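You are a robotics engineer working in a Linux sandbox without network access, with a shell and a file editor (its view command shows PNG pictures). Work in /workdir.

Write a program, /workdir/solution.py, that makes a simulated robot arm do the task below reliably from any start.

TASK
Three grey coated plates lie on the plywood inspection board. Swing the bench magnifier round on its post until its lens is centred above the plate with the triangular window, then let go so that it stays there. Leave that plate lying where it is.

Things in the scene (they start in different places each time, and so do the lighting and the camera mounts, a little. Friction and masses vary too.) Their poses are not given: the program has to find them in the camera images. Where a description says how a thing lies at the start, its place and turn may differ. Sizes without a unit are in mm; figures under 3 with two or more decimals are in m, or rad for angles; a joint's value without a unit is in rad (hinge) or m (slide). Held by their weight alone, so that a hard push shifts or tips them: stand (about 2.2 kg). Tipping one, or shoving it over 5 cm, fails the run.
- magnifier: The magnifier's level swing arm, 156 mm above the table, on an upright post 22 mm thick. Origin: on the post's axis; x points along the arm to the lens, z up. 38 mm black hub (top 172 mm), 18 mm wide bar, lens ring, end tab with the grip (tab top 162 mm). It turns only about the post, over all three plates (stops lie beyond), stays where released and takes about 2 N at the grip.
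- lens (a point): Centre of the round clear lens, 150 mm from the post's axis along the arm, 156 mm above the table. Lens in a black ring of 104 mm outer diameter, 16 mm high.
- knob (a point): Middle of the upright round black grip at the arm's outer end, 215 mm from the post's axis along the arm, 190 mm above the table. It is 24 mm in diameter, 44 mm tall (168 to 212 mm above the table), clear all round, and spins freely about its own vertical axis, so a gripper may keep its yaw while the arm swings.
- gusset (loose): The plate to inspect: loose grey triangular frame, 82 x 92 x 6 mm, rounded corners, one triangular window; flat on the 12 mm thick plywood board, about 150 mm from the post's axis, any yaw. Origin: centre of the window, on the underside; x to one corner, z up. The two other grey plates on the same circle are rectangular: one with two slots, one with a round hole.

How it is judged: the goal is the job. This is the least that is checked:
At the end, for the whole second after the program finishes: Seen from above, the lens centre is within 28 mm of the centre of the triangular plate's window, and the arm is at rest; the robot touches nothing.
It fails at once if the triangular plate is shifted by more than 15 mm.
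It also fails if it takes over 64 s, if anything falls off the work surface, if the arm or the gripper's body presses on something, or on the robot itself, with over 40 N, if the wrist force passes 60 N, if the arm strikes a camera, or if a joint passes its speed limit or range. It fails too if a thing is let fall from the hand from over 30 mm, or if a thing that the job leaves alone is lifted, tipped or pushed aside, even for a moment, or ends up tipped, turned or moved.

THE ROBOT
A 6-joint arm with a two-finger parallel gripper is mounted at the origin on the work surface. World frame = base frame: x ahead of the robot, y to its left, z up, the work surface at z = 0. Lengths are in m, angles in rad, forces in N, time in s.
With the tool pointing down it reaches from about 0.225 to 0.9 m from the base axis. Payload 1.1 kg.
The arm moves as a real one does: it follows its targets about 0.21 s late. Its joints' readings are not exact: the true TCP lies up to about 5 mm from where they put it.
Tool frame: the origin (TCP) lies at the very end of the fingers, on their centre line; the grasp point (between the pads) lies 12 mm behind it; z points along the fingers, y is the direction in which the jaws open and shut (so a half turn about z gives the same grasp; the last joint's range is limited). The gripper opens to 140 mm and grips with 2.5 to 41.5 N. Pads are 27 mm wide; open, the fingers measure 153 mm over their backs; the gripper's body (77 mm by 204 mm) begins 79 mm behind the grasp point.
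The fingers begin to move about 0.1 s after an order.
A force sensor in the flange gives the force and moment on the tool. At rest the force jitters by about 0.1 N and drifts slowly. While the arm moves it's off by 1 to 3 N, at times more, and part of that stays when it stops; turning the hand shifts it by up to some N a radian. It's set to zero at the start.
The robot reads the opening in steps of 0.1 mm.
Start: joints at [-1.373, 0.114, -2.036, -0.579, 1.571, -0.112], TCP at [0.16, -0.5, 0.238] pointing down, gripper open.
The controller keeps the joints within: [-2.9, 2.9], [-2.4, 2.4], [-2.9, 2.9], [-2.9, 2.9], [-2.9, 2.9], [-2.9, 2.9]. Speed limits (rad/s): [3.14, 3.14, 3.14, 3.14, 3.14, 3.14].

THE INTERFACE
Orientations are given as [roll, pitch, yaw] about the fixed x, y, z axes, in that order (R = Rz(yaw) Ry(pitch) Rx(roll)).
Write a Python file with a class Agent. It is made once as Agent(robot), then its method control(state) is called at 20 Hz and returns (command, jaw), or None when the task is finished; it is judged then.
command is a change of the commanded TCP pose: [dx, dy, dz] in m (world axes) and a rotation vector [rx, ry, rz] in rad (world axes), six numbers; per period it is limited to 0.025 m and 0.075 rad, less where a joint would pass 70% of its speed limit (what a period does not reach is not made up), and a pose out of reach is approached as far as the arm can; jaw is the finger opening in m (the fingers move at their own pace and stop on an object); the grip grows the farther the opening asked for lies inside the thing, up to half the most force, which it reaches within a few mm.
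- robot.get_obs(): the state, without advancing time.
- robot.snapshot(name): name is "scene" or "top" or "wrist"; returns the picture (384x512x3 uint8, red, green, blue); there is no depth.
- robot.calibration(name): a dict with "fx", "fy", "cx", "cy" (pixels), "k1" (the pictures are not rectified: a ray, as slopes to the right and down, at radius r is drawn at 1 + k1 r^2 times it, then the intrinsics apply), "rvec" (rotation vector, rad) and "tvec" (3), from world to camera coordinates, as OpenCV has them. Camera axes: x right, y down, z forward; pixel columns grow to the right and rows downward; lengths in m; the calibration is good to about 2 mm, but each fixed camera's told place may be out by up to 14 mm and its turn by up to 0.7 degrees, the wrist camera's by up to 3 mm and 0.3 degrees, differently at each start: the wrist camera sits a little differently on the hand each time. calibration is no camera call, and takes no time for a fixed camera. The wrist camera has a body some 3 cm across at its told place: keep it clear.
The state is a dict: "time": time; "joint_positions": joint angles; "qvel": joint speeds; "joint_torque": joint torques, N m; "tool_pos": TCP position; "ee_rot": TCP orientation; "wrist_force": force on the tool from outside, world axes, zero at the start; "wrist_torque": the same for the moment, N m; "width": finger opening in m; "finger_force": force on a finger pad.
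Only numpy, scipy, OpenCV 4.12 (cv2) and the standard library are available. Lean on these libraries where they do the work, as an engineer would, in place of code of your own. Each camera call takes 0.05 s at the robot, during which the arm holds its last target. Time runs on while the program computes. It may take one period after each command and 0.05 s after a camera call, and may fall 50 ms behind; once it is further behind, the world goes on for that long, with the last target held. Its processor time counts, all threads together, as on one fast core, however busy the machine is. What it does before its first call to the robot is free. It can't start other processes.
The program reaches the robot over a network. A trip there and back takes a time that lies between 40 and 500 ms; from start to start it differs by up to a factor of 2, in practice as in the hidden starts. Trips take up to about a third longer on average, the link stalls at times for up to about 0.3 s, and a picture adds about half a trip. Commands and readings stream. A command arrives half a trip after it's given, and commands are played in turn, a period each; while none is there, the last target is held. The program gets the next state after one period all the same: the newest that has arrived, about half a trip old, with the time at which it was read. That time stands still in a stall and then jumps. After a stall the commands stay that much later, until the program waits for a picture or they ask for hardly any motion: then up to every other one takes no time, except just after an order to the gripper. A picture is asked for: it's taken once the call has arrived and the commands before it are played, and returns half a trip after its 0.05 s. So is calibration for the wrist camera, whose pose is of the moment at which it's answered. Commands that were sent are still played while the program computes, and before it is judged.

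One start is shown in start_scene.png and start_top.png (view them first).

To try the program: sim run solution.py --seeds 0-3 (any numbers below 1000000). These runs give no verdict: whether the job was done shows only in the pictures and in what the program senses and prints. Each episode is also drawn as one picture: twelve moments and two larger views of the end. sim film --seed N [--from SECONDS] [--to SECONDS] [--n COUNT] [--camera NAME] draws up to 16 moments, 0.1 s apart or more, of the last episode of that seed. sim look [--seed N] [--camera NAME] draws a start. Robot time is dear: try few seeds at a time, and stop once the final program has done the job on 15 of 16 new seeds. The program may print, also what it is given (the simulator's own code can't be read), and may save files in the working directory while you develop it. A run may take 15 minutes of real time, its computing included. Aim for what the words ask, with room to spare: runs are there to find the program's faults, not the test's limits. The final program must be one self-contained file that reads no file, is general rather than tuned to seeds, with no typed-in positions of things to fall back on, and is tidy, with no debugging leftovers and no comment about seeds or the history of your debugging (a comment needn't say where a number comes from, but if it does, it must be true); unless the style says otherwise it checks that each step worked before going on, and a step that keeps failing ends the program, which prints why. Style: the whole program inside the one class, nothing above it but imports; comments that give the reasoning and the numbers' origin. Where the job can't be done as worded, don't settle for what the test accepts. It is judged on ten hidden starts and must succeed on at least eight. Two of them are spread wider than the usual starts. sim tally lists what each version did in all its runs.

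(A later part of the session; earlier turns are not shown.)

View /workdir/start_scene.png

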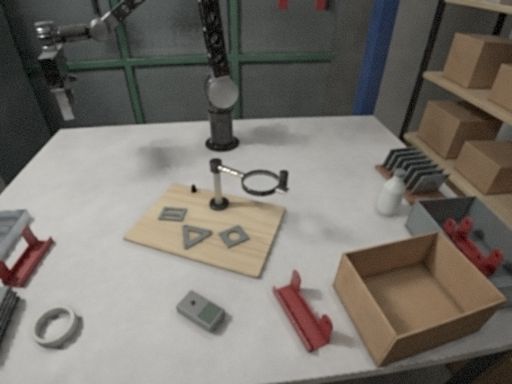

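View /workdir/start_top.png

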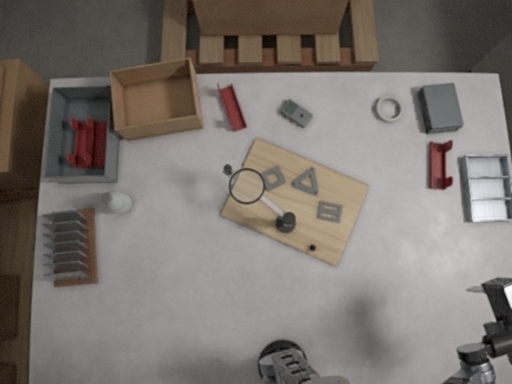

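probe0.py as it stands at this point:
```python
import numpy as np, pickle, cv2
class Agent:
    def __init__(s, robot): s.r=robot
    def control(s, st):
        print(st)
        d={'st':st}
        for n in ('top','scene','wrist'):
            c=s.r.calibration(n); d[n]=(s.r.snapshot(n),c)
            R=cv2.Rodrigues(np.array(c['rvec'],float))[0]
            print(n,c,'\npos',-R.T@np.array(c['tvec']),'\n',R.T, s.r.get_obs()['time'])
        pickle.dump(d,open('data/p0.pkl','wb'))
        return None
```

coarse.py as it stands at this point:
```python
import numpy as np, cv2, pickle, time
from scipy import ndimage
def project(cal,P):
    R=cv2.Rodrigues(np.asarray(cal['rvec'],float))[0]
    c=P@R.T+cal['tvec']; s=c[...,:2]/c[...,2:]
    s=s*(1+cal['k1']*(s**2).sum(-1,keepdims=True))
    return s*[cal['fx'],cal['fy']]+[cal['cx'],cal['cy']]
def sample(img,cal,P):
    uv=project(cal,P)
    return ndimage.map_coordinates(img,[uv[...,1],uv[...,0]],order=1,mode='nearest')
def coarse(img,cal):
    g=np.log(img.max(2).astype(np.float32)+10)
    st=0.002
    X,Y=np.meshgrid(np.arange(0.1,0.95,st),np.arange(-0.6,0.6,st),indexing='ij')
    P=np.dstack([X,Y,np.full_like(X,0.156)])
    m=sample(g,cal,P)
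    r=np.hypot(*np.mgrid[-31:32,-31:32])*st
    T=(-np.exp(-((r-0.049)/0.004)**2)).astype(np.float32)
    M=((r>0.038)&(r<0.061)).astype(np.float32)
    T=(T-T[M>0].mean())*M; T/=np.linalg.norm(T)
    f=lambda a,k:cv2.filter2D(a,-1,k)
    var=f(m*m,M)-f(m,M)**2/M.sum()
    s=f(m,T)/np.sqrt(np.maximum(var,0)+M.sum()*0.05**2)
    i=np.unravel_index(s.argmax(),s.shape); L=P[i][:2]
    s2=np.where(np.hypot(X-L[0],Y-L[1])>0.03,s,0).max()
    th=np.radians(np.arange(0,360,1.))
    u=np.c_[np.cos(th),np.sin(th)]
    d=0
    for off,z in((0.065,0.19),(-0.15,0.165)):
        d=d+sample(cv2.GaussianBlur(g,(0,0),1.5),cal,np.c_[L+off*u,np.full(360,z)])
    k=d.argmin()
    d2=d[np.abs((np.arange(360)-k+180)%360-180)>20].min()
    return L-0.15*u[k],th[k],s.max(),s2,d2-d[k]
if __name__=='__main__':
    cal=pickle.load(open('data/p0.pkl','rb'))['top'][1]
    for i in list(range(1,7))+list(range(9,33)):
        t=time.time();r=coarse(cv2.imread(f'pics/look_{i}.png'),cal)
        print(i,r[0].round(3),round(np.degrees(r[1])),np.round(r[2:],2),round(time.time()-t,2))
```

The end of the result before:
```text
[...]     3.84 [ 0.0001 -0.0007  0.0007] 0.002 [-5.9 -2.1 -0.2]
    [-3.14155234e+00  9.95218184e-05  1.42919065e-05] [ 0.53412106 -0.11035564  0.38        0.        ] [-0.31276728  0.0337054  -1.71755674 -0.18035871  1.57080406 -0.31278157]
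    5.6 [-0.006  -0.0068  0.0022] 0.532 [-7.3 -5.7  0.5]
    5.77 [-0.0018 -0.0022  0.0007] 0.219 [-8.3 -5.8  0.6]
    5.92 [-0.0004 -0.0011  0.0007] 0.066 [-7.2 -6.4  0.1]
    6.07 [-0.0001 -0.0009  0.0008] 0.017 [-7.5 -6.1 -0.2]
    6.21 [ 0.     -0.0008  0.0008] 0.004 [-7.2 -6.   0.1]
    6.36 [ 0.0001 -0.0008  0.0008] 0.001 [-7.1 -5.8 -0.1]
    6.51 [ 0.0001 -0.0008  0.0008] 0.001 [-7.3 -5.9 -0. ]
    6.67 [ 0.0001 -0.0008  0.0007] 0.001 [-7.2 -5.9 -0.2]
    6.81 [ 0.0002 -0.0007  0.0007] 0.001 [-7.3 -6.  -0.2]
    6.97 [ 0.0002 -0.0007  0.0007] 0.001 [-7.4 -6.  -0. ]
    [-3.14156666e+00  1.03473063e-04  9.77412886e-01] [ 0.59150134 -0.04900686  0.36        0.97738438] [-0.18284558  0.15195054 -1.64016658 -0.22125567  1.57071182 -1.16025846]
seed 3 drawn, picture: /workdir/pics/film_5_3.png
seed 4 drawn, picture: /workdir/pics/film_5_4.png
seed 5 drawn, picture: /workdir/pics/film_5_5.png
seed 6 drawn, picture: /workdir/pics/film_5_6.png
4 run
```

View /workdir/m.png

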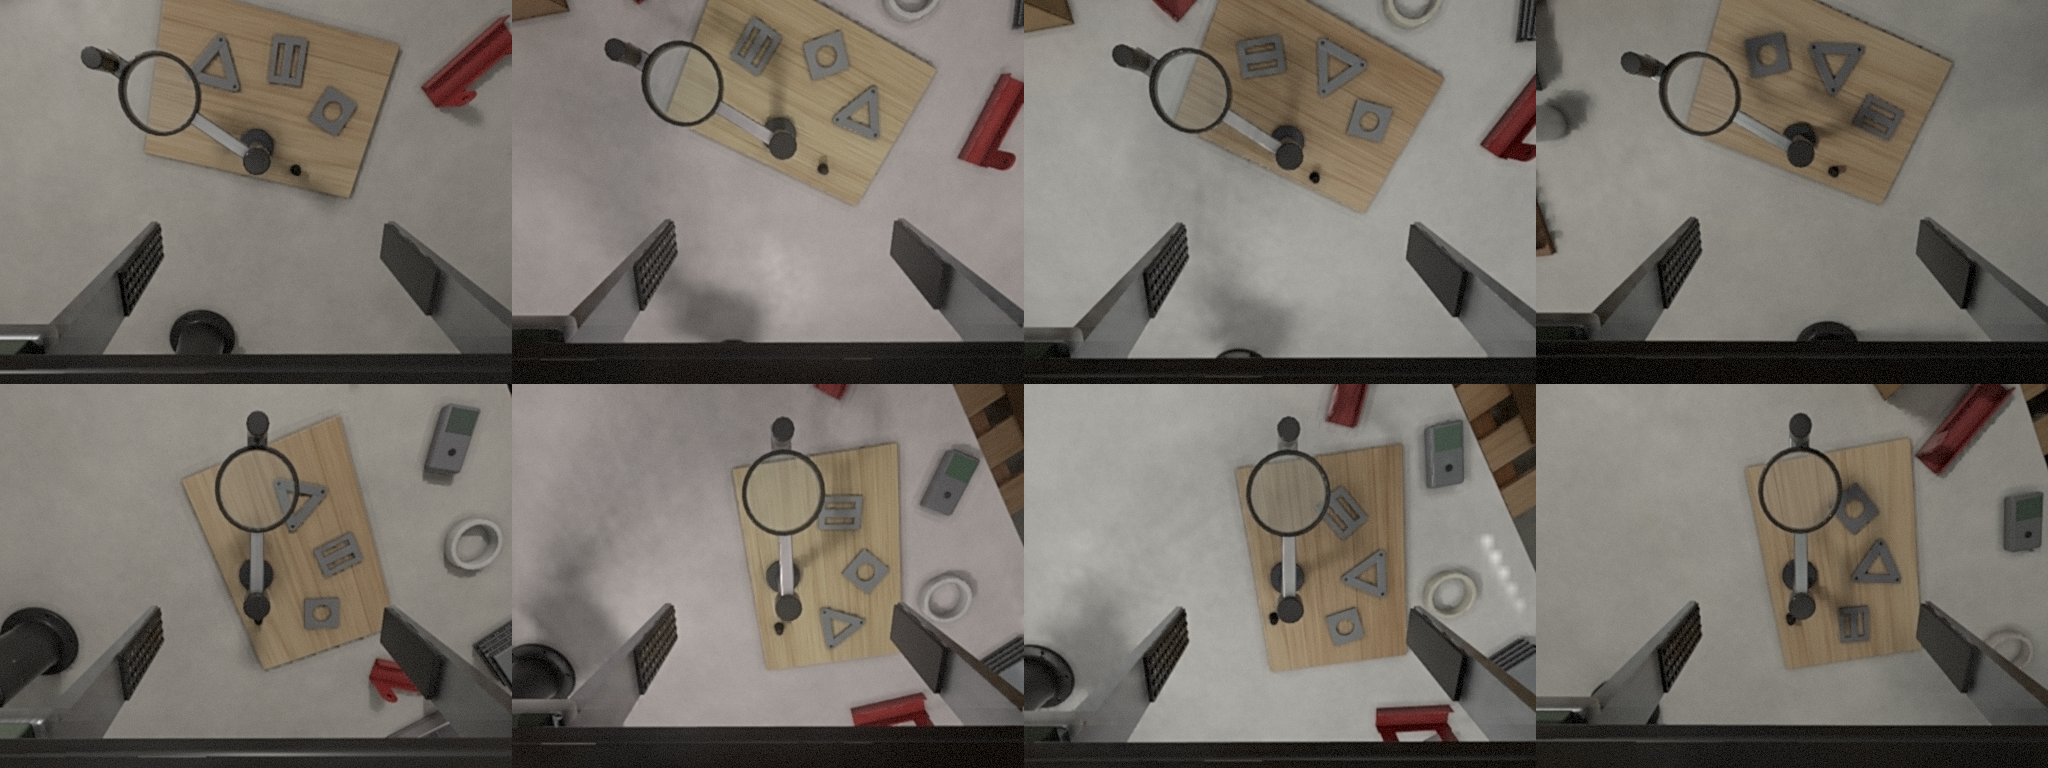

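```bash
cd /workdir; cat > fine.py <<'E'
from coarse import *
from scipy.optimize import least_squares
def eye(cal):
    R=cv2.Rodrigues(np.asarray(cal['rvec'],float))[0]; return -R.T@cal['tvec']
def outline(cal,p):
    u=np.array([np.cos(p[2]),np.sin(p[2])]); out=[]
    for k,(al,r,top,bot,n) in enumerate(((0,.019,.172,None,40),(.15,.052,.164,.148,60),(.215,.012,.212,None,40))):
        a=np.arange(n)*2*np.pi/n; N=np.c_[np.cos(a),np.sin(a)]
        xy=p[:2]+al*u+r*N
        far=((eye(cal)[:2]-xy)*N).sum(1)<0
        z=np.where(far,top,bot or top)+p[3]
        out.append(np.c_[xy,z,N,np.zeros(n),far|(bot is not None),np.full(n,k)])
    o=np.vstack(out); return o
def fine(img,cal,post,th):
    g=cv2.GaussianBlur(img.max(2).astype(np.float32),(0,0),0.8)
    # translation search
    p=np.r_[post,th,0.]
    o=outline(cal,p); o=o[o[:,6]>0]
    best=[]
    D=np.mgrid[-.04:.0401:.002,-.04:.0401:.002].reshape(2,-1).T
    D=np.c_[D,np.zeros(len(D))]
    for dt in np.radians(np.arange(-6,6.1,1)):
        o=outline(cal,p+[0,0,dt,0]); o=o[o[:,6]>0]
        P=o[None,:,:3]+D[:,None]
        s=np.log(sample(g,cal,P+.003*o[:,3:6])+10)-np.log(sample(g,cal,P-.0025*o[:,3:6])+10)
        s=s.mean(1); best.append((s.max(),*D[s.argmax(),:2],dt))
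    b=max(best); p[:3]+=b[1:]
    t=np.linspace(-.004,.004,33)
    for it in range(3):
        o=outline(cal,p); use=o[:,6]>0; o=o[use]
        prof=sample(g,cal,o[:,None,:3]+t[None,:,None]*o[:,None,3:6])
        gr=ndimage.gaussian_filter1d(prof,2,axis=1,order=1)
        E=o[:,:3]+t[gr.argmax(1)][:,None]*o[:,3:6]
        uv=project(cal,E); nn=project(cal,E+.001*o[:,3:6])-uv; nn/=np.linalg.norm(nn,axis=1,keepdims=True)
        p0=p.copy()
        def res(q):
            u=lambda a:np.array([np.cos(a),np.sin(a)])
            al=np.array([0,.15,.215])[o[:,7].astype(int)]
            P=o[:,:3]+np.c_[q[:2]-p0[:2]+al[:,None]*(u(q[2])-u(p0[2])),np.full(len(o),q[3]-p0[3])]
            return ((project(cal,P)-uv)*nn).sum(1)
        r=least_squares(res,p,loss='cauchy',f_scale=.5,x_scale=[.001,.001,.01,.001]); p=r.x
    return p,b[0],[(np.mean(abs(r.fun[o[:,7]==k])<1).round(2),np.median(r.fun[o[:,7]==k]).round(2)) for k in range(3)],uv
if __name__=='__main__':
  rows=[];rect=[]
  for i in range(4):
    d=pickle.load(open(f'data/v{i}.pkl','rb'))
    post,th,*_=coarse(*d['top'][:2]); print(post,th); row=[];rr=[]
    for k in('survey','A'):
        t=time.time();p,s,q,uv=fine(*d[k][:2],post,th); 
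        print(k,p.round(4),(p[:2]+.215*np.array([np.cos(p[2]),np.sin(p[2])])).round(4),round(s,2),np.array(q).ravel(),time.time()-t)
        im=cv2.resize(d[k][0][:260,60:380,::-1],None,fx=2,fy=2,interpolation=cv2.INTER_CUBIC)
        for x in uv: cv2.circle(im,tuple(np.int32((x-[60,0])*2+1)),1,(0,0,255),-1)
        row.append(im)
        X,Y=np.meshgrid(p[0]+np.arange(.22,-.05,-.0005),p[1]+np.arange(.15,-.22,-.0005),indexing='ij')
        P=np.dstack([X,Y,np.full_like(X,.018+p[3])])
        rr.append(np.dstack([sample(d[k][0][...,c],d[k][1],P) for c in (2,1,0)]))
    rows.append(np.vstack(row)); rect.append(np.vstack(rr))
  cv2.imwrite('m.png',np.hstack(rows[:3]));cv2.imwrite('m2.png',np.hstack(rect[1:3]))
E
python3 fine.py
```

View /workdir/m.png

View /workdir/m2.png

```text
[ 0.44412106 -0.13435564] 0.9773843811168246
survey [ 0.4397 -0.1259  0.9761 -0.0047] [0.5602 0.0522] 0.62 [ 1.   -0.15  0.85  0.45  0.9  -0.01] 0.5081405639648438
A [ 0.4396 -0.1258  0.9714 -0.0058] [0.5609 0.0517] 0.72 [ 0.77 -0.02  1.    0.01  1.   -0.02] 0.4387478828430176
[ 0.53012106 -0.09635564] 0.9773843811168246
survey [ 0.5457 -0.1065  1.0382 -0.0096] [0.6549 0.0787] 0.58 [ 0.92 -0.21  0.87  0.37  1.   -0.01] 0.42439842224121094
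A [ 0.5459 -0.1066  1.0349 -0.0095] [0.6557 0.0783] 0.54 [ 1.   -0.07  1.    0.18  1.    0.04] 0.4160163402557373
[ 0.55012106 -0.11035564] 0.9773843811168246
survey [ 0.5524 -0.1131  1.0021 -0.0048] [0.6682 0.068 ] 0.76 [ 0.91  0.    0.88  0.23  0.9  -0.01] 0.42745041847229004
A [ 0.5535 -0.1133  0.9991 -0.0049] [0.6699 0.0675] 0.69 [0.82 0.12 1.   0.   1.   0.02] 0.43202733993530273
[0.48074429 0.0674249 ] 1.0297442586766545
survey [ 0.486   0.0656  1.0534 -0.0086] [0.5923 0.2525] 0.62 [ 0.96 -0.01  0.82  0.46  1.   -0.  ] 0.4371604919433594
A [ 0.4861  0.0679  1.0516 -0.0085] [0.5928 0.2546] 0.66 [ 0.71 -0.36  0.97  0.18  1.    0.12] 0.44710397720336914
```

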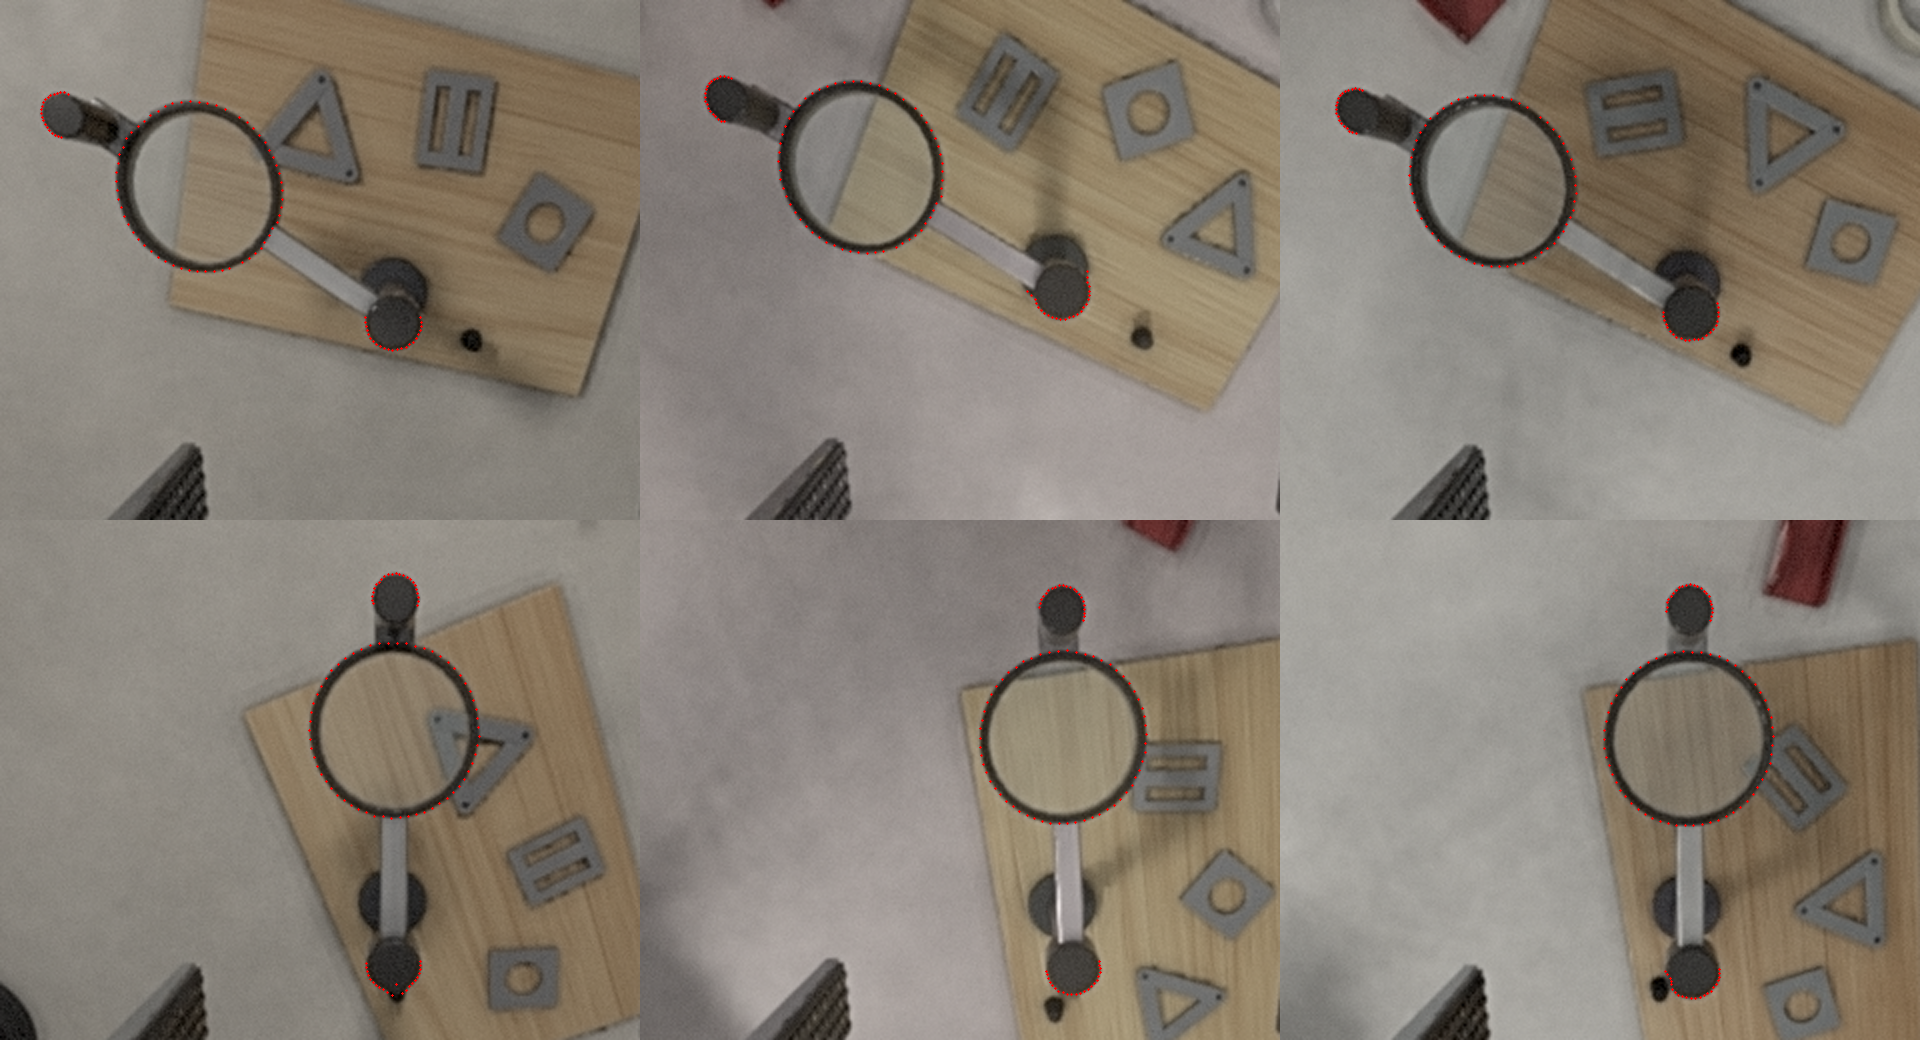

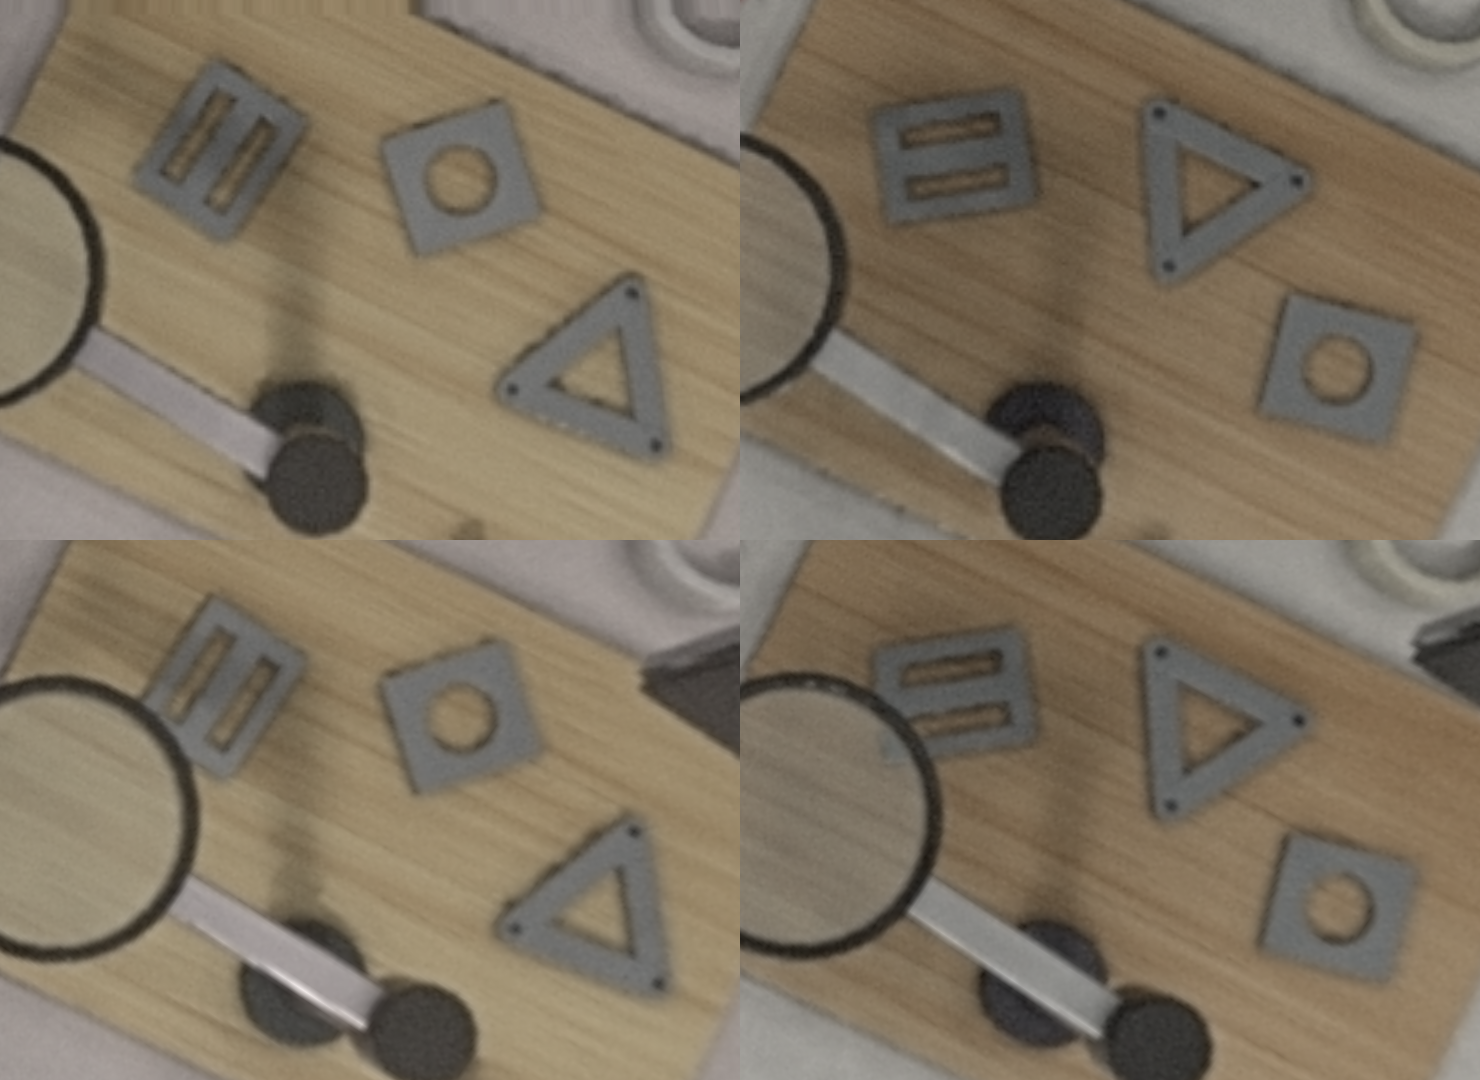

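```bash
cd /workdir; cat > solution.py <<'E'
import cv2
import numpy as np
from scipy import ndimage, optimize


class Agent:
    """Swings the magnifier until its lens is above the triangular plate.

    The top camera finds the magnifier roughly. Then look and swing take turns:
    the wrist camera, held above the lens, measures the post, the arm's angle and
    the plate in one picture (so that camera errors mostly cancel between them),
    and the hand leads the knob round the post. The job ends with a look that
    shows the plate under the lens.

    The job is a generator that yields one command per period. A hand pose is
    [x, y, z, yaw], fingers down. Units are m, rad, N and s.
    """

    class Failed(Exception):
        """A step did not work; the message says why."""

    # The magnifier and the plate, from the task's description.
    ARM_Z = 0.156
    LENS_ARM, KNOB_ARM = 0.150, 0.215       # distances from the post's axis
    HUB_RADIUS, HUB_TOP = 0.019, 0.172
    RING_RADIUS, RING_HEIGHT = 0.052, 0.016
    KNOB_RADIUS, KNOB_Z, KNOB_TOP = 0.012, 0.190, 0.212
    PLATE_TOP = 0.018                       # 12 mm board + 6 mm plate
    # Measured in wrist pictures: the middle of the ring's wall, and the distances
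    # from the window's centre to its edges, the plate's edges and its corners.
    RING_MIDDLE = 0.049
    WINDOW_EDGE, PLATE_EDGE, PLATE_CORNER = 0.0135, 0.030, 0.052

    # The fingertips at GRIP_Z cover 30 mm of the knob and clear the ring by 18 mm.
    # At CLEAR_Z they clear the knob by 38 mm. Both are well above the 5 mm TCP error.
    GRIP_Z, CLEAR_Z = 0.182, 0.250
    # By its calibration the wrist camera sits 86 mm along tool x from the TCP. With
    # tool x along the arm, this pose puts it about above the lens, and high enough
    # to see hub, knob and all plates past the open fingers.
    VIEW_ARM, VIEW_Z = 0.074, 0.360
    JAW_VIEW, JAW_OPEN = 0.140, 0.070       # out of the picture; 23 mm beside the knob

    PERIOD = 0.05
    # Mean speeds (peaks are pi/2 times more). They keep the joints far enough from
    # 70% of their limit that no command is cut short.
    TRAVEL_SPEED, NEAR_SPEED, TURN_SPEED = 0.25, 0.08, 0.7
    PATIENCE = 3.0          # over twice the longest trip + stall + the arm's lag
    # The sensor's offset wanders by several N on the way, so a knock is told by the
    # change within a second: above the 2 N swing plus 3 N of error in motion.
    KNOCK_FORCE = 10.0

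    AIM = 0.005             # miss along the lens's circle that is worth another swing
    MAX_MISS = 0.020        # whole miss accepted: the task's 28 mm less measuring error
    TRIES = 3
    LAST_SWING_START = 44.0  # the longest swing and its check must fit into the 64 s

    def __init__(self, robot):
        self.robot = robot
        self.state = None
        self.pose = None            # the commanded hand pose
        self.jaw = self.JAW_VIEW
        self.forces = []            # the wrist force, period by period
        self.steps = self.job()

    def control(self, state):
        self.state = state
        self.forces.append(np.array(state["wrist_force"]))
        try:
            return next(self.steps, None)
        except self.Failed as reason:
            print(f"Gave up: {reason}")
            return None

    # ------------------------------------------------------------------ the job

    def job(self):
        self.pose = self.measured_pose()
        post, angle = self.first_sight()
        for swings in range(self.TRIES + 1):
            post, angle, window = yield from self.look(post, angle)
            # The parked arm and the plates all lie within a half circle, so the
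            # short way round never meets a stop.
            turn = self.wrap(self.bearing(window - post) - angle)
            miss = np.linalg.norm(self.on_arm(post, angle, self.LENS_ARM) - window)
            print(f"{self.state['time']:.1f} s: lens {1000 * miss:.1f} mm from the "
                  f"window's centre, {np.degrees(turn):.1f} deg to turn")
            if abs(turn) * self.LENS_ARM < self.AIM:
                if miss > self.MAX_MISS:
                    raise self.Failed("the plate does not lie on the lens's circle")
                print("Done: the lens is centred above the triangular plate.")
                return
            if swings == self.TRIES or self.state["time"] > self.LAST_SWING_START:
                raise self.Failed(f"the lens is not centred after {swings} swings")
            angle = yield from self.swing(post, angle, turn)

    def first_sight(self):
        """The post's place and the arm's angle from the top camera, to about 2 cm."""
        for _ in range(self.TRIES):
            view = self.take_picture("top")
            # Searched: the square ahead of the robot that spans its 0.9 m reach.
            found = self.find_magnifier(view, centre=(0.45, 0.0), half=0.45)
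            if found is not None:
                return found
        raise self.Failed("the top camera shows no magnifier")

    def look(self, post, angle):
        """Measures post, arm angle and window centre from above the lens."""
        self.jaw = self.JAW_VIEW
        # Another vantage point moves glare, and the ring's outline, off the plate.
        for aside in (0.0, 0.3, -0.3):
            yield from self.move(self.hand(post, angle + aside, self.VIEW_ARM, self.VIEW_Z),
                                 self.TRAVEL_SPEED)
            view = self.take_picture("wrist")
            lens = self.on_arm(post, angle, self.LENS_ARM)
            rough = self.find_magnifier(view, centre=lens, half=0.20)
            fit = None if rough is None else self.fit_magnifier(view, *rough)
            if fit is None:
                trouble = "the wrist camera cannot make out the magnifier"
            else:
                post, angle, rise = fit
                window = self.find_window(view, post, rise)
                if window is not None:
                    return post, angle, window
                trouble = "the wrist camera cannot make out the triangular plate"
            print(trouble)
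        raise self.Failed(trouble)

    def swing(self, post, angle, turn):
        """Leads the knob by `turn` and lets go; returns the angle it was left at."""
        yield from self.move(self.hand(post, angle, self.KNOB_ARM, self.CLEAR_Z),
                             self.TRAVEL_SPEED, jaw=self.JAW_OPEN)
        try:
            yield from self.move(self.hand(post, angle, self.KNOB_ARM, self.GRIP_Z),
                                 self.NEAR_SPEED, guarded=True)
            yield from self.take_knob()
            # The hand turns with the arm: the pads push along the circle only, and
            # any error in the radius slides along their 27 mm width instead of
            # dragging the loose stand.
            yield from self.follow(
                lambda s: self.hand(post, angle + s * turn, self.KNOB_ARM, self.GRIP_Z),
                abs(turn) * self.KNOB_ARM / self.NEAR_SPEED, guarded=True)
        except self.Failed as reason:
            print(f"Letting go to look again: {reason}")
            yield from self.wait_until(self.at_rest)
        self.jaw = self.JAW_OPEN
        if not (yield from self.wait_until(lambda: self.state["width"] > 0.8 * self.JAW_OPEN)):
            raise self.Failed("the fingers do not open")
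        yield from self.move([*self.pose[:2], self.CLEAR_Z, self.pose[3]], self.NEAR_SPEED)
        return self.pose[3]

    def take_knob(self):
        """Closes on the knob to prove that it is there, then eases to 1 mm of play."""
        diameter = 2 * self.KNOB_RADIUS
        # Closing over a second, the first pad to arrive only nudges the arm round.
        for self.jaw in np.linspace(self.JAW_OPEN, diameter - 0.002, 20):
            yield self.hold()
        if not (yield from self.wait_until(
                lambda: abs(self.state["width"] - diameter) < 0.0015
                and self.state["finger_force"] > 2.0)):     # the least grip is 2.5 N
            raise self.Failed("the knob is not between the fingers")
        self.jaw = diameter + 0.001
        if not (yield from self.wait_until(lambda: self.state["finger_force"] < 2.0)):
            raise self.Failed("the grip does not ease")

    # ------------------------------------------------------------------- motion

    def move(self, goal, speed, jaw=None, guarded=False):
        """Moves the hand along a straight line."""
        if jaw is not None:
            self.jaw = jaw
        start = self.pose
        way = np.asarray(goal) - start
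        duration = max(np.linalg.norm(way[:3]) / speed, abs(way[3]) / self.TURN_SPEED)
        yield from self.follow(lambda s: start + s * way, duration, guarded)

    def follow(self, path, duration, guarded):
        """Runs path(0..1) with a soft start and stop, and checks that the hand arrives."""
        count = max(int(np.ceil(duration / self.PERIOD)), 10)
        for k in range(1, count + 1):
            if guarded and self.knock() > self.KNOCK_FORCE:
                raise self.Failed(f"the hand met {self.knock():.0f} N of resistance")
            yield self.step_to(path((1 - np.cos(np.pi * k / count)) / 2))
        for _ in range(self.TRIES):
            if (yield from self.wait_until(self.arrived)):
                return
            # What the controller cut from a command is lost: send the remainder.
            rest = self.pose_error()
            if np.linalg.norm(rest[:3]) > 0.03:
                break
            self.pose = self.pose - rest
            for _ in range(10):
                yield self.step_to(self.pose + rest / 10)
        raise self.Failed(f"the hand does not reach {np.round(self.pose, 3)}")

    def wait_until(self, condition):
        """Holds still until the condition is met; False if patience runs out first."""
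        for _ in range(round(self.PATIENCE / self.PERIOD)):
            yield self.hold()
            if condition():
                return True
        return False

    def step_to(self, pose):
        change, self.pose = pose - self.pose, pose
        return np.array([*change[:3], 0.0, 0.0, change[3]]), float(self.jaw)

    def hold(self):
        return self.step_to(self.pose)

    def measured_pose(self):
        return np.array([*self.state["tool_pos"], self.state["ee_rot"][2]])

    def pose_error(self):
        error = self.pose - self.measured_pose()
        error[3] = self.wrap(error[3])
        return error

    def at_rest(self):
        # Slow enough for a picture and its calibration, a trip later, to agree.
        return np.abs(self.state["qvel"]).max() < 0.015

    def arrived(self):
        # A free hand settles about 1 mm from its target.
        error = self.pose_error()
        return np.linalg.norm(error[:3]) < 0.003 and abs(error[3]) < 0.02 and self.at_rest()

    def knock(self):
        """How far the force of the last 0.15 s departs from that of the last second."""
        return np.linalg.norm(np.median(self.forces[-3:], axis=0)
                              - np.median(self.forces[-20:], axis=0))

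    # ----------------------------------------------------------------- geometry

    @staticmethod
    def wrap(angle):
        return (angle + np.pi) % (2 * np.pi) - np.pi

    @staticmethod
    def bearing(vector):
        return np.arctan2(vector[1], vector[0])

    @staticmethod
    def on_arm(origin, angle, distance):
        """The point(s) at a distance from the origin in the given direction(s)."""
        return origin + np.stack([distance * np.cos(angle), distance * np.sin(angle)], axis=-1)

    def hand(self, post, angle, distance, z):
        """The hand pose above the arm, tool x along it and the jaws across it."""
        return np.array([*self.on_arm(post, angle, distance), z, angle])

    # ------------------------------------------------------------------- vision

    def take_picture(self, camera):
        """A view: the picture and the calibration that goes with it."""
        picture = self.robot.snapshot(camera).astype(np.float32)
        return picture, self.robot.calibration(camera)

    @staticmethod
    def project(cal, xy, z):
        """Pixels of world points, given as places (..., 2) and their heights."""
        points = np.concatenate([xy, np.broadcast_to(z, xy.shape[:-1])[..., None]], axis=-1)
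        matrix = np.array([[cal["fx"], 0, cal["cx"]], [0, cal["fy"], cal["cy"]], [0, 0, 1]])
        pixels, _ = cv2.projectPoints(points.reshape(-1, 3), np.asarray(cal["rvec"], float),
                                      np.asarray(cal["tvec"], float), matrix,
                                      np.array([cal["k1"], 0, 0, 0]))
        return pixels.reshape(xy.shape)

    def sample(self, image, cal, xy, z):
        """The values that a one-channel image shows at world points."""
        pixels = self.project(cal, xy, z)
        return ndimage.map_coordinates(image, [pixels[..., 1], pixels[..., 0]],
                                       order=1, mode="nearest")

    @staticmethod
    def grid(centre, half, step):
        """A square of places (n, n, 2) with one of them on the centre."""
        count = round(half / step)
        ticks = step * np.arange(-count, count + 1)
        return np.stack(np.meshgrid(ticks, ticks, indexing="ij"), axis=-1) + centre

    @staticmethod
    def match(plan, template, mask):
        """Normalised correlation with the template centred on each place of the plan."""
        plan = cv2.copyMakeBorder(plan, *[len(template) // 2] * 4, cv2.BORDER_REFLECT)
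        score = cv2.matchTemplate(plan, template.astype(np.float32), cv2.TM_CCOEFF_NORMED,
                                  mask=mask.astype(np.uint8))
        # A blank patch divides by zero, and matches nothing.
        return np.where(np.abs(score) <= 1, score, 0)

    def find_magnifier(self, view, centre, half):
        """Rough (post, angle) from the black ring within a square, or None."""
        picture, cal = view
        # The brightest channel keeps coloured things light; the log evens out shade.
        light = np.log(picture.max(axis=2) + 10)
        step = 0.0025
        places = self.grid(centre, half, step)
        off_wall = np.linalg.norm(self.grid(0, 0.0625, step), axis=-1) - self.RING_MIDDLE
        score = self.match(self.sample(light, cal, places, self.ARM_Z),
                           -np.exp(-(off_wall / 0.004) ** 2), np.abs(off_wall) < 0.012)
        if score.max() < 0.5:
            return None
        lens = places.reshape(-1, 2)[score.argmax()]
        # The arm points the way that puts both hub and knob on something dark.
        angles = np.radians(np.arange(-180, 180))
        hub = self.sample(light, cal, self.on_arm(lens, angles, -self.LENS_ARM), self.HUB_TOP)
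        knob = self.sample(light, cal, self.on_arm(lens, angles, self.KNOB_ARM - self.LENS_ARM),
                           self.KNOB_Z)
        angle = angles[ndimage.gaussian_filter1d(hub + knob, 4, mode="wrap").argmin()]
        return self.on_arm(lens, angle, -self.LENS_ARM), angle

    def outline(self, cal, post, angle):
        """Points on the silhouettes of hub, ring and knob, as the camera sees them.

        Returns for each: its part's distance along the arm, its part's radius, the
        bearing of its outward normal, and its height. A cylinder's silhouette is its
        top rim on the side away from the camera and its bottom rim on the near side.
        Near sides of hub and knob merge with dark things below, and are left out.
        """
        camera = -cv2.Rodrigues(np.asarray(cal["rvec"], float))[0].T @ np.asarray(cal["tvec"])
        parts = ((0.0, self.HUB_RADIUS, self.HUB_TOP, None),
                 (self.LENS_ARM, self.RING_RADIUS, self.ARM_Z + self.RING_HEIGHT / 2,
                  self.ARM_Z - self.RING_HEIGHT / 2),
                 (self.KNOB_ARM, self.KNOB_RADIUS, self.KNOB_TOP, None))
        points = []
        for distance, radius, top, bottom in parts:
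            to_camera = camera[:2] - self.on_arm(post, angle, distance)
            for normal in np.linspace(0, 2 * np.pi, 48, endpoint=False):
                z = top if self.on_arm(0, normal, 1) @ to_camera < radius else bottom
                if z is not None:
                    points.append((distance, radius, normal, z))
        return np.array(points).T

    def fit_magnifier(self, view, post, angle):
        """Fits the silhouettes to the picture's edges: (post, angle, rise), or None.

        `rise` is how much higher than stated everything appears. It takes up the
        error in the camera's height, which would otherwise distort the distances.
        """
        picture, cal = view
        light = cv2.GaussianBlur(picture.max(axis=2), (0, 0), 0.8)
        distance, radius, normal, z = self.outline(cal, post, angle)

        def rim(fit, outward):
            return self.on_arm(self.on_arm(fit[:2], fit[2], distance), normal, radius + outward)

        fit = np.array([*post, angle, 0.0])
        for reach in (0.010, 0.006, 0.004, 0.003):
            # The edge is the steepest step from dark to light along each normal.
            offsets = np.arange(-reach, reach, 0.00025)
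            profiles = self.sample(light, cal, rim(fit, offsets[:, None]), z + fit[3])
            steps = ndimage.gaussian_filter1d(profiles, 2, axis=0, order=1)
            outward = offsets[steps.argmax(axis=0)]
            edges = self.project(cal, rim(fit, outward), z + fit[3])
            across = self.project(cal, rim(fit, outward + 0.001), z + fit[3]) - edges
            across /= np.linalg.norm(across, axis=1, keepdims=True)
            result = optimize.least_squares(
                lambda p: ((self.project(cal, rim(p, 0), z + p[3]) - edges) * across).sum(axis=1),
                fit, loss="cauchy", f_scale=0.5, x_scale=[0.001, 0.001, 0.01, 0.001])
            fit = result.x
        # Ring and hub fix the pose; the knob may stand before dark clutter.
        on_edge = np.abs(result.fun) < 1.0      # pixels
        if (on_edge[distance == self.LENS_ARM].mean() < 0.7
                or on_edge[distance == 0].mean() < 0.5 or abs(fit[3]) > 0.025):
            return None
        return fit[:2], fit[2], fit[3]

    def find_window(self, view, post, rise):
        """The centre of the triangular plate's window, or None."""
        picture, cal = view
        # Grey against plywood differs in hue, which shadows leave alone, but
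        # hardly in brightness.
        smooth = cv2.GaussianBlur(picture, (0, 0), 0.8)
        grey = (smooth[..., 2] - smooth[..., 0]) / (smooth.sum(axis=2) + 30)
        step = 0.0015
        places = self.grid(post, self.LENS_ARM + 0.09, step)    # whole plates fit in
        plan = self.sample(grey, cal, places, self.PLATE_TOP + rise)
        patch = self.grid(0, 0.06, step)
        to_centre = np.linalg.norm(patch, axis=-1)
        score = np.zeros_like(plan)
        for yaw in np.radians(np.arange(0, 120, 5)):    # the shape repeats after 120 deg
            sides = self.on_arm(0, yaw + np.radians([0, 120, 240]), 1)
            to_side = (patch @ sides.T).max(axis=-1)
            frame = ((to_side > self.WINDOW_EDGE) & (to_side < self.PLATE_EDGE)
                     & (to_centre < self.PLATE_CORNER))
            with_margin = (to_side < self.PLATE_EDGE + 0.008) & (to_centre < 0.06)
            score = np.maximum(score, self.match(plan, frame, with_margin))
        score[np.abs(np.linalg.norm(places - post, axis=-1) - self.LENS_ARM) > 0.03] = 0
        window = places.reshape(-1, 2)[score.argmax()]
        rival = score[np.linalg.norm(places - window, axis=-1) > self.PLATE_CORNER].max()
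        if score.max() < 0.55 or score.max() < rival + 0.08:
            return None
        return window
E
cat > off.py <<'E'
import pickle,glob,time,sys,numpy as np,cv2
src=open('solution.py').read()
src=src.replace("        if score.max() < 0.55","        print('   tri',score.max().round(2),rival.round(2),end='')\n        if score.max() < 0.55").replace("        if score.max() < 0.5:","        print('   ring',score.max().round(2),score[np.linalg.norm(places-places.reshape(-1,2)[score.argmax()],axis=-1)>.03].max().round(2),end='')\n        if score.max() < 0.5:").replace("        if (on_edge[","        print('   inl',[float(on_edge[distance==k].mean().round(2)) for k in (0,.15,.215)],end='')\n        if (on_edge[")
exec(src); a=Agent(None)
if __name__=='__main__':
  cal=pickle.load(open('data/p0.pkl','rb'))['top'][1]
  for i in list(range(1,7))+list(range(9,33)):
    t=time.time();r=a.find_magnifier((cv2.imread(f'pics/look_{i}.png').astype('f4'),cal),(.45,0),.45);print(i,r,round(time.time()-t,2))
  for i in range(4):
    d=pickle.load(open(f'data/v{i}.pkl','rb'))
    V=lambda k:(d[k][0].astype('f4'),d[k][1])
    post,th=a.find_magnifier(V('top'),(.45,0),.45);print()
    for k in('survey','A'):
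        t=time.time()
        r=a.find_magnifier(V(k),a.on_arm(post,th,.15),.2); f=a.fit_magnifier(V(k),*r); w=a.find_window(V(k),f[0],f[2])
        print('\n',k,np.r_[r].round(4),np.r_[f].round(4),w.round(4),np.linalg.norm(w-f[0]).round(4),round(time.time()-t,2))
E
python3 off.py
```

```text
   ring 0.81 0.571 (array([0.46801211, 0.04029279]), np.float64(1.0122909661567112)) 0.11
   ring 0.69 0.312 (array([ 0.52621172, -0.00804436]), np.float64(1.3264502315156905)) 0.08
   ring 0.71 0.33 (array([ 0.46864745, -0.08316779]), np.float64(0.6283185307179586)) 0.09
   ring 0.73 0.354 (array([ 0.45310194, -0.14657189]), np.float64(0.8901179185171081)) 0.09
   ring 0.8 0.435 (array([ 0.52108186, -0.11740667]), np.float64(0.8726646259971648)) 0.1
   ring 0.78 0.396 (array([0.49524429, 0.0639249 ]), np.float64(1.0297442586766545)) 0.09
   ring 0.78 0.299 (array([ 0.54683221, -0.10885255]), np.float64(0.9424777960769379)) 0.08
   ring 0.8 0.2810 (array([0.46114745, 0.00933221]), np.float64(0.6283185307179586)) 0.09
   ring 0.86 0.3511 (array([0.44631325, 0.05077786]), np.float64(1.361356816555577)) 0.09
   ring 0.69 0.5112 (array([ 0.44389033, -0.11057573]), np.float64(1.1693705988362009)) 0.08
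   ring 0.84 0.4413 (array([ 0.48      , -0.01240381]), np.float64(1.0471975511965976)) 0.09
   ring 0.77 0.4314 (array([ 0.50630704, -0.10522144]), np.float64(0.5061454830783556)) 0.09
   ring 0.88 0.315 (array([0.4511544 , 0.13581075]), np.float64(1.2915436464758039)) 0.08
   ring 0.81 0.4316 (array([0.43864745, 0.05234152]), np.float64(1.2566370614359172)) 0.1
   ring 0.82 0.2517 (array([ 5.51047227e-01, -2.21162952e-04]), np.float64(1.7453292519943295)) 0.09
   ring 0.84 0.2718 (array([ 0.49940143, -0.00865098]), np.float64(1.0995574287564276)) 0.08
   ring 0.75 0.3519 (array([ 0.40940143, -0.11365098]), np.float64(1.0995574287564276)) 0.08
   ring 0.71 0.4320 (array([ 0.5       , -0.03740381]), np.float64(1.0471975511965976)) 0.08
   ring 0.78 0.4221 (array([ 0.45092811, -0.00689806]), np.float64(0.6806784082777885)) 0.09
   ring 0.78 0.3622 (array([0.47255786, 0.04457927]), np.float64(0.4886921905584123)) 0.09
   ring 0.76 0.3923 (array([ 0.56957927, -0.06744214]), np.float64(1.0821041362364843)) 0.09
   ring 0.8 0.2924 (array([ 0.42209903, -0.02169876]), np.float64(0.767944870877505)) 0.08
   ring 0.81 0.3225 (array([ 0.44801211, -0.12720721]), np.float64(1.0122909661567112)) 0.08
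   ring 0.77 0.2926 (array([ 0.48520467, -0.01277225]), np.float64(0.6457718232379019)) 0.08
   ring 0.78 0.3927 (array([ 0.49619698, -0.10095389]), np.float64(1.2217304763960306)) 0.08
   ring 0.78 0.2628 (array([ 0.42722775, -0.15729533]), np.float64(0.9250245035569946)) 0.08
   ring 0.79 0.4129 (array([ 0.4564895 , -0.14453182]), np.float64(1.1519173063162575)) 0.09
   ring 0.82 0.2730 (array([0.5314895 , 0.04296818]), np.float64(1.1519173063162575)) 0.09
   ring 0.78 0.2731 (array([0.41785039, 0.11770557]), np.float64(1.6231562043547265)) 0.09
   ring 0.8 0.3332 (array([ 0.45265078, -0.02570161]), np.float64(0.9075712110370514)) 0.1
   ring 0.74 0.36
   ring 0.85 0.18   inl [1.0, 0.75, 1.0]   tri 0.9 0.54
 survey [ 0.4386 -0.1269  0.9774] [ 0.4397 -0.1261  0.9755 -0.0044] [ 0.5717 -0.0556] 0.1496 0.51
   ring 0.79 0.28   inl [0.81, 0.98, 1.0]   tri 0.85 0.54
 A [ 0.439  -0.1254  0.9599] [ 0.4397 -0.1258  0.9718 -0.0057] [ 0.5717 -0.0568] 0.1489 0.52
   ring 0.85 0.48
   ring 0.84 0.22   inl [0.93, 0.85, 1.0]   tri 0.9 0.55
 survey [ 0.5498 -0.1087  1.0647] [ 0.5457 -0.1068  1.0376 -0.0092] [ 0.5772 -0.2553] 0.1518 0.55
   ring 0.89 0.29   inl [1.0, 1.0, 1.0]   tri 0.88 0.55
 A [ 0.5452 -0.1061  1.0297] [ 0.546  -0.1066  1.0352 -0.0093] [ 0.579  -0.2566] 0.1536 0.46
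   ring 0.77 0.3
   ring 0.88 0.24   inl [0.96, 0.88, 0.92]   tri 0.91 0.55
 survey [ 0.5508 -0.1133  0.9948] [ 0.5524 -0.1132  1.0014 -0.0046] [ 0.6784 -0.1972] 0.1514 0.51
   ring 0.89 0.2   inl [0.76, 1.0, 1.0]   tri 0.9 0.55
 A [ 0.5533 -0.1133  0.9948] [ 0.5535 -0.1133  0.9988 -0.0048] [ 0.6795 -0.1973] 0.1514 0.51
   ring 0.78 0.4
   ring 0.84 0.36   inl [1.0, 0.85, 0.96]   tri 0.9 0.55
 survey [0.4873 0.0638 1.0647] [ 0.486   0.0654  1.0534 -0.0082] [0.6165 0.0024] 0.1449 0.55
   ring 0.8 0.25   inl [0.81, 0.98, 1.0]   tri 0.89 0.54
 A [0.485  0.0676 1.0472] [ 0.4861  0.068   1.0513 -0.008 ] [0.6166 0.005 ] 0.1449 0.49
```

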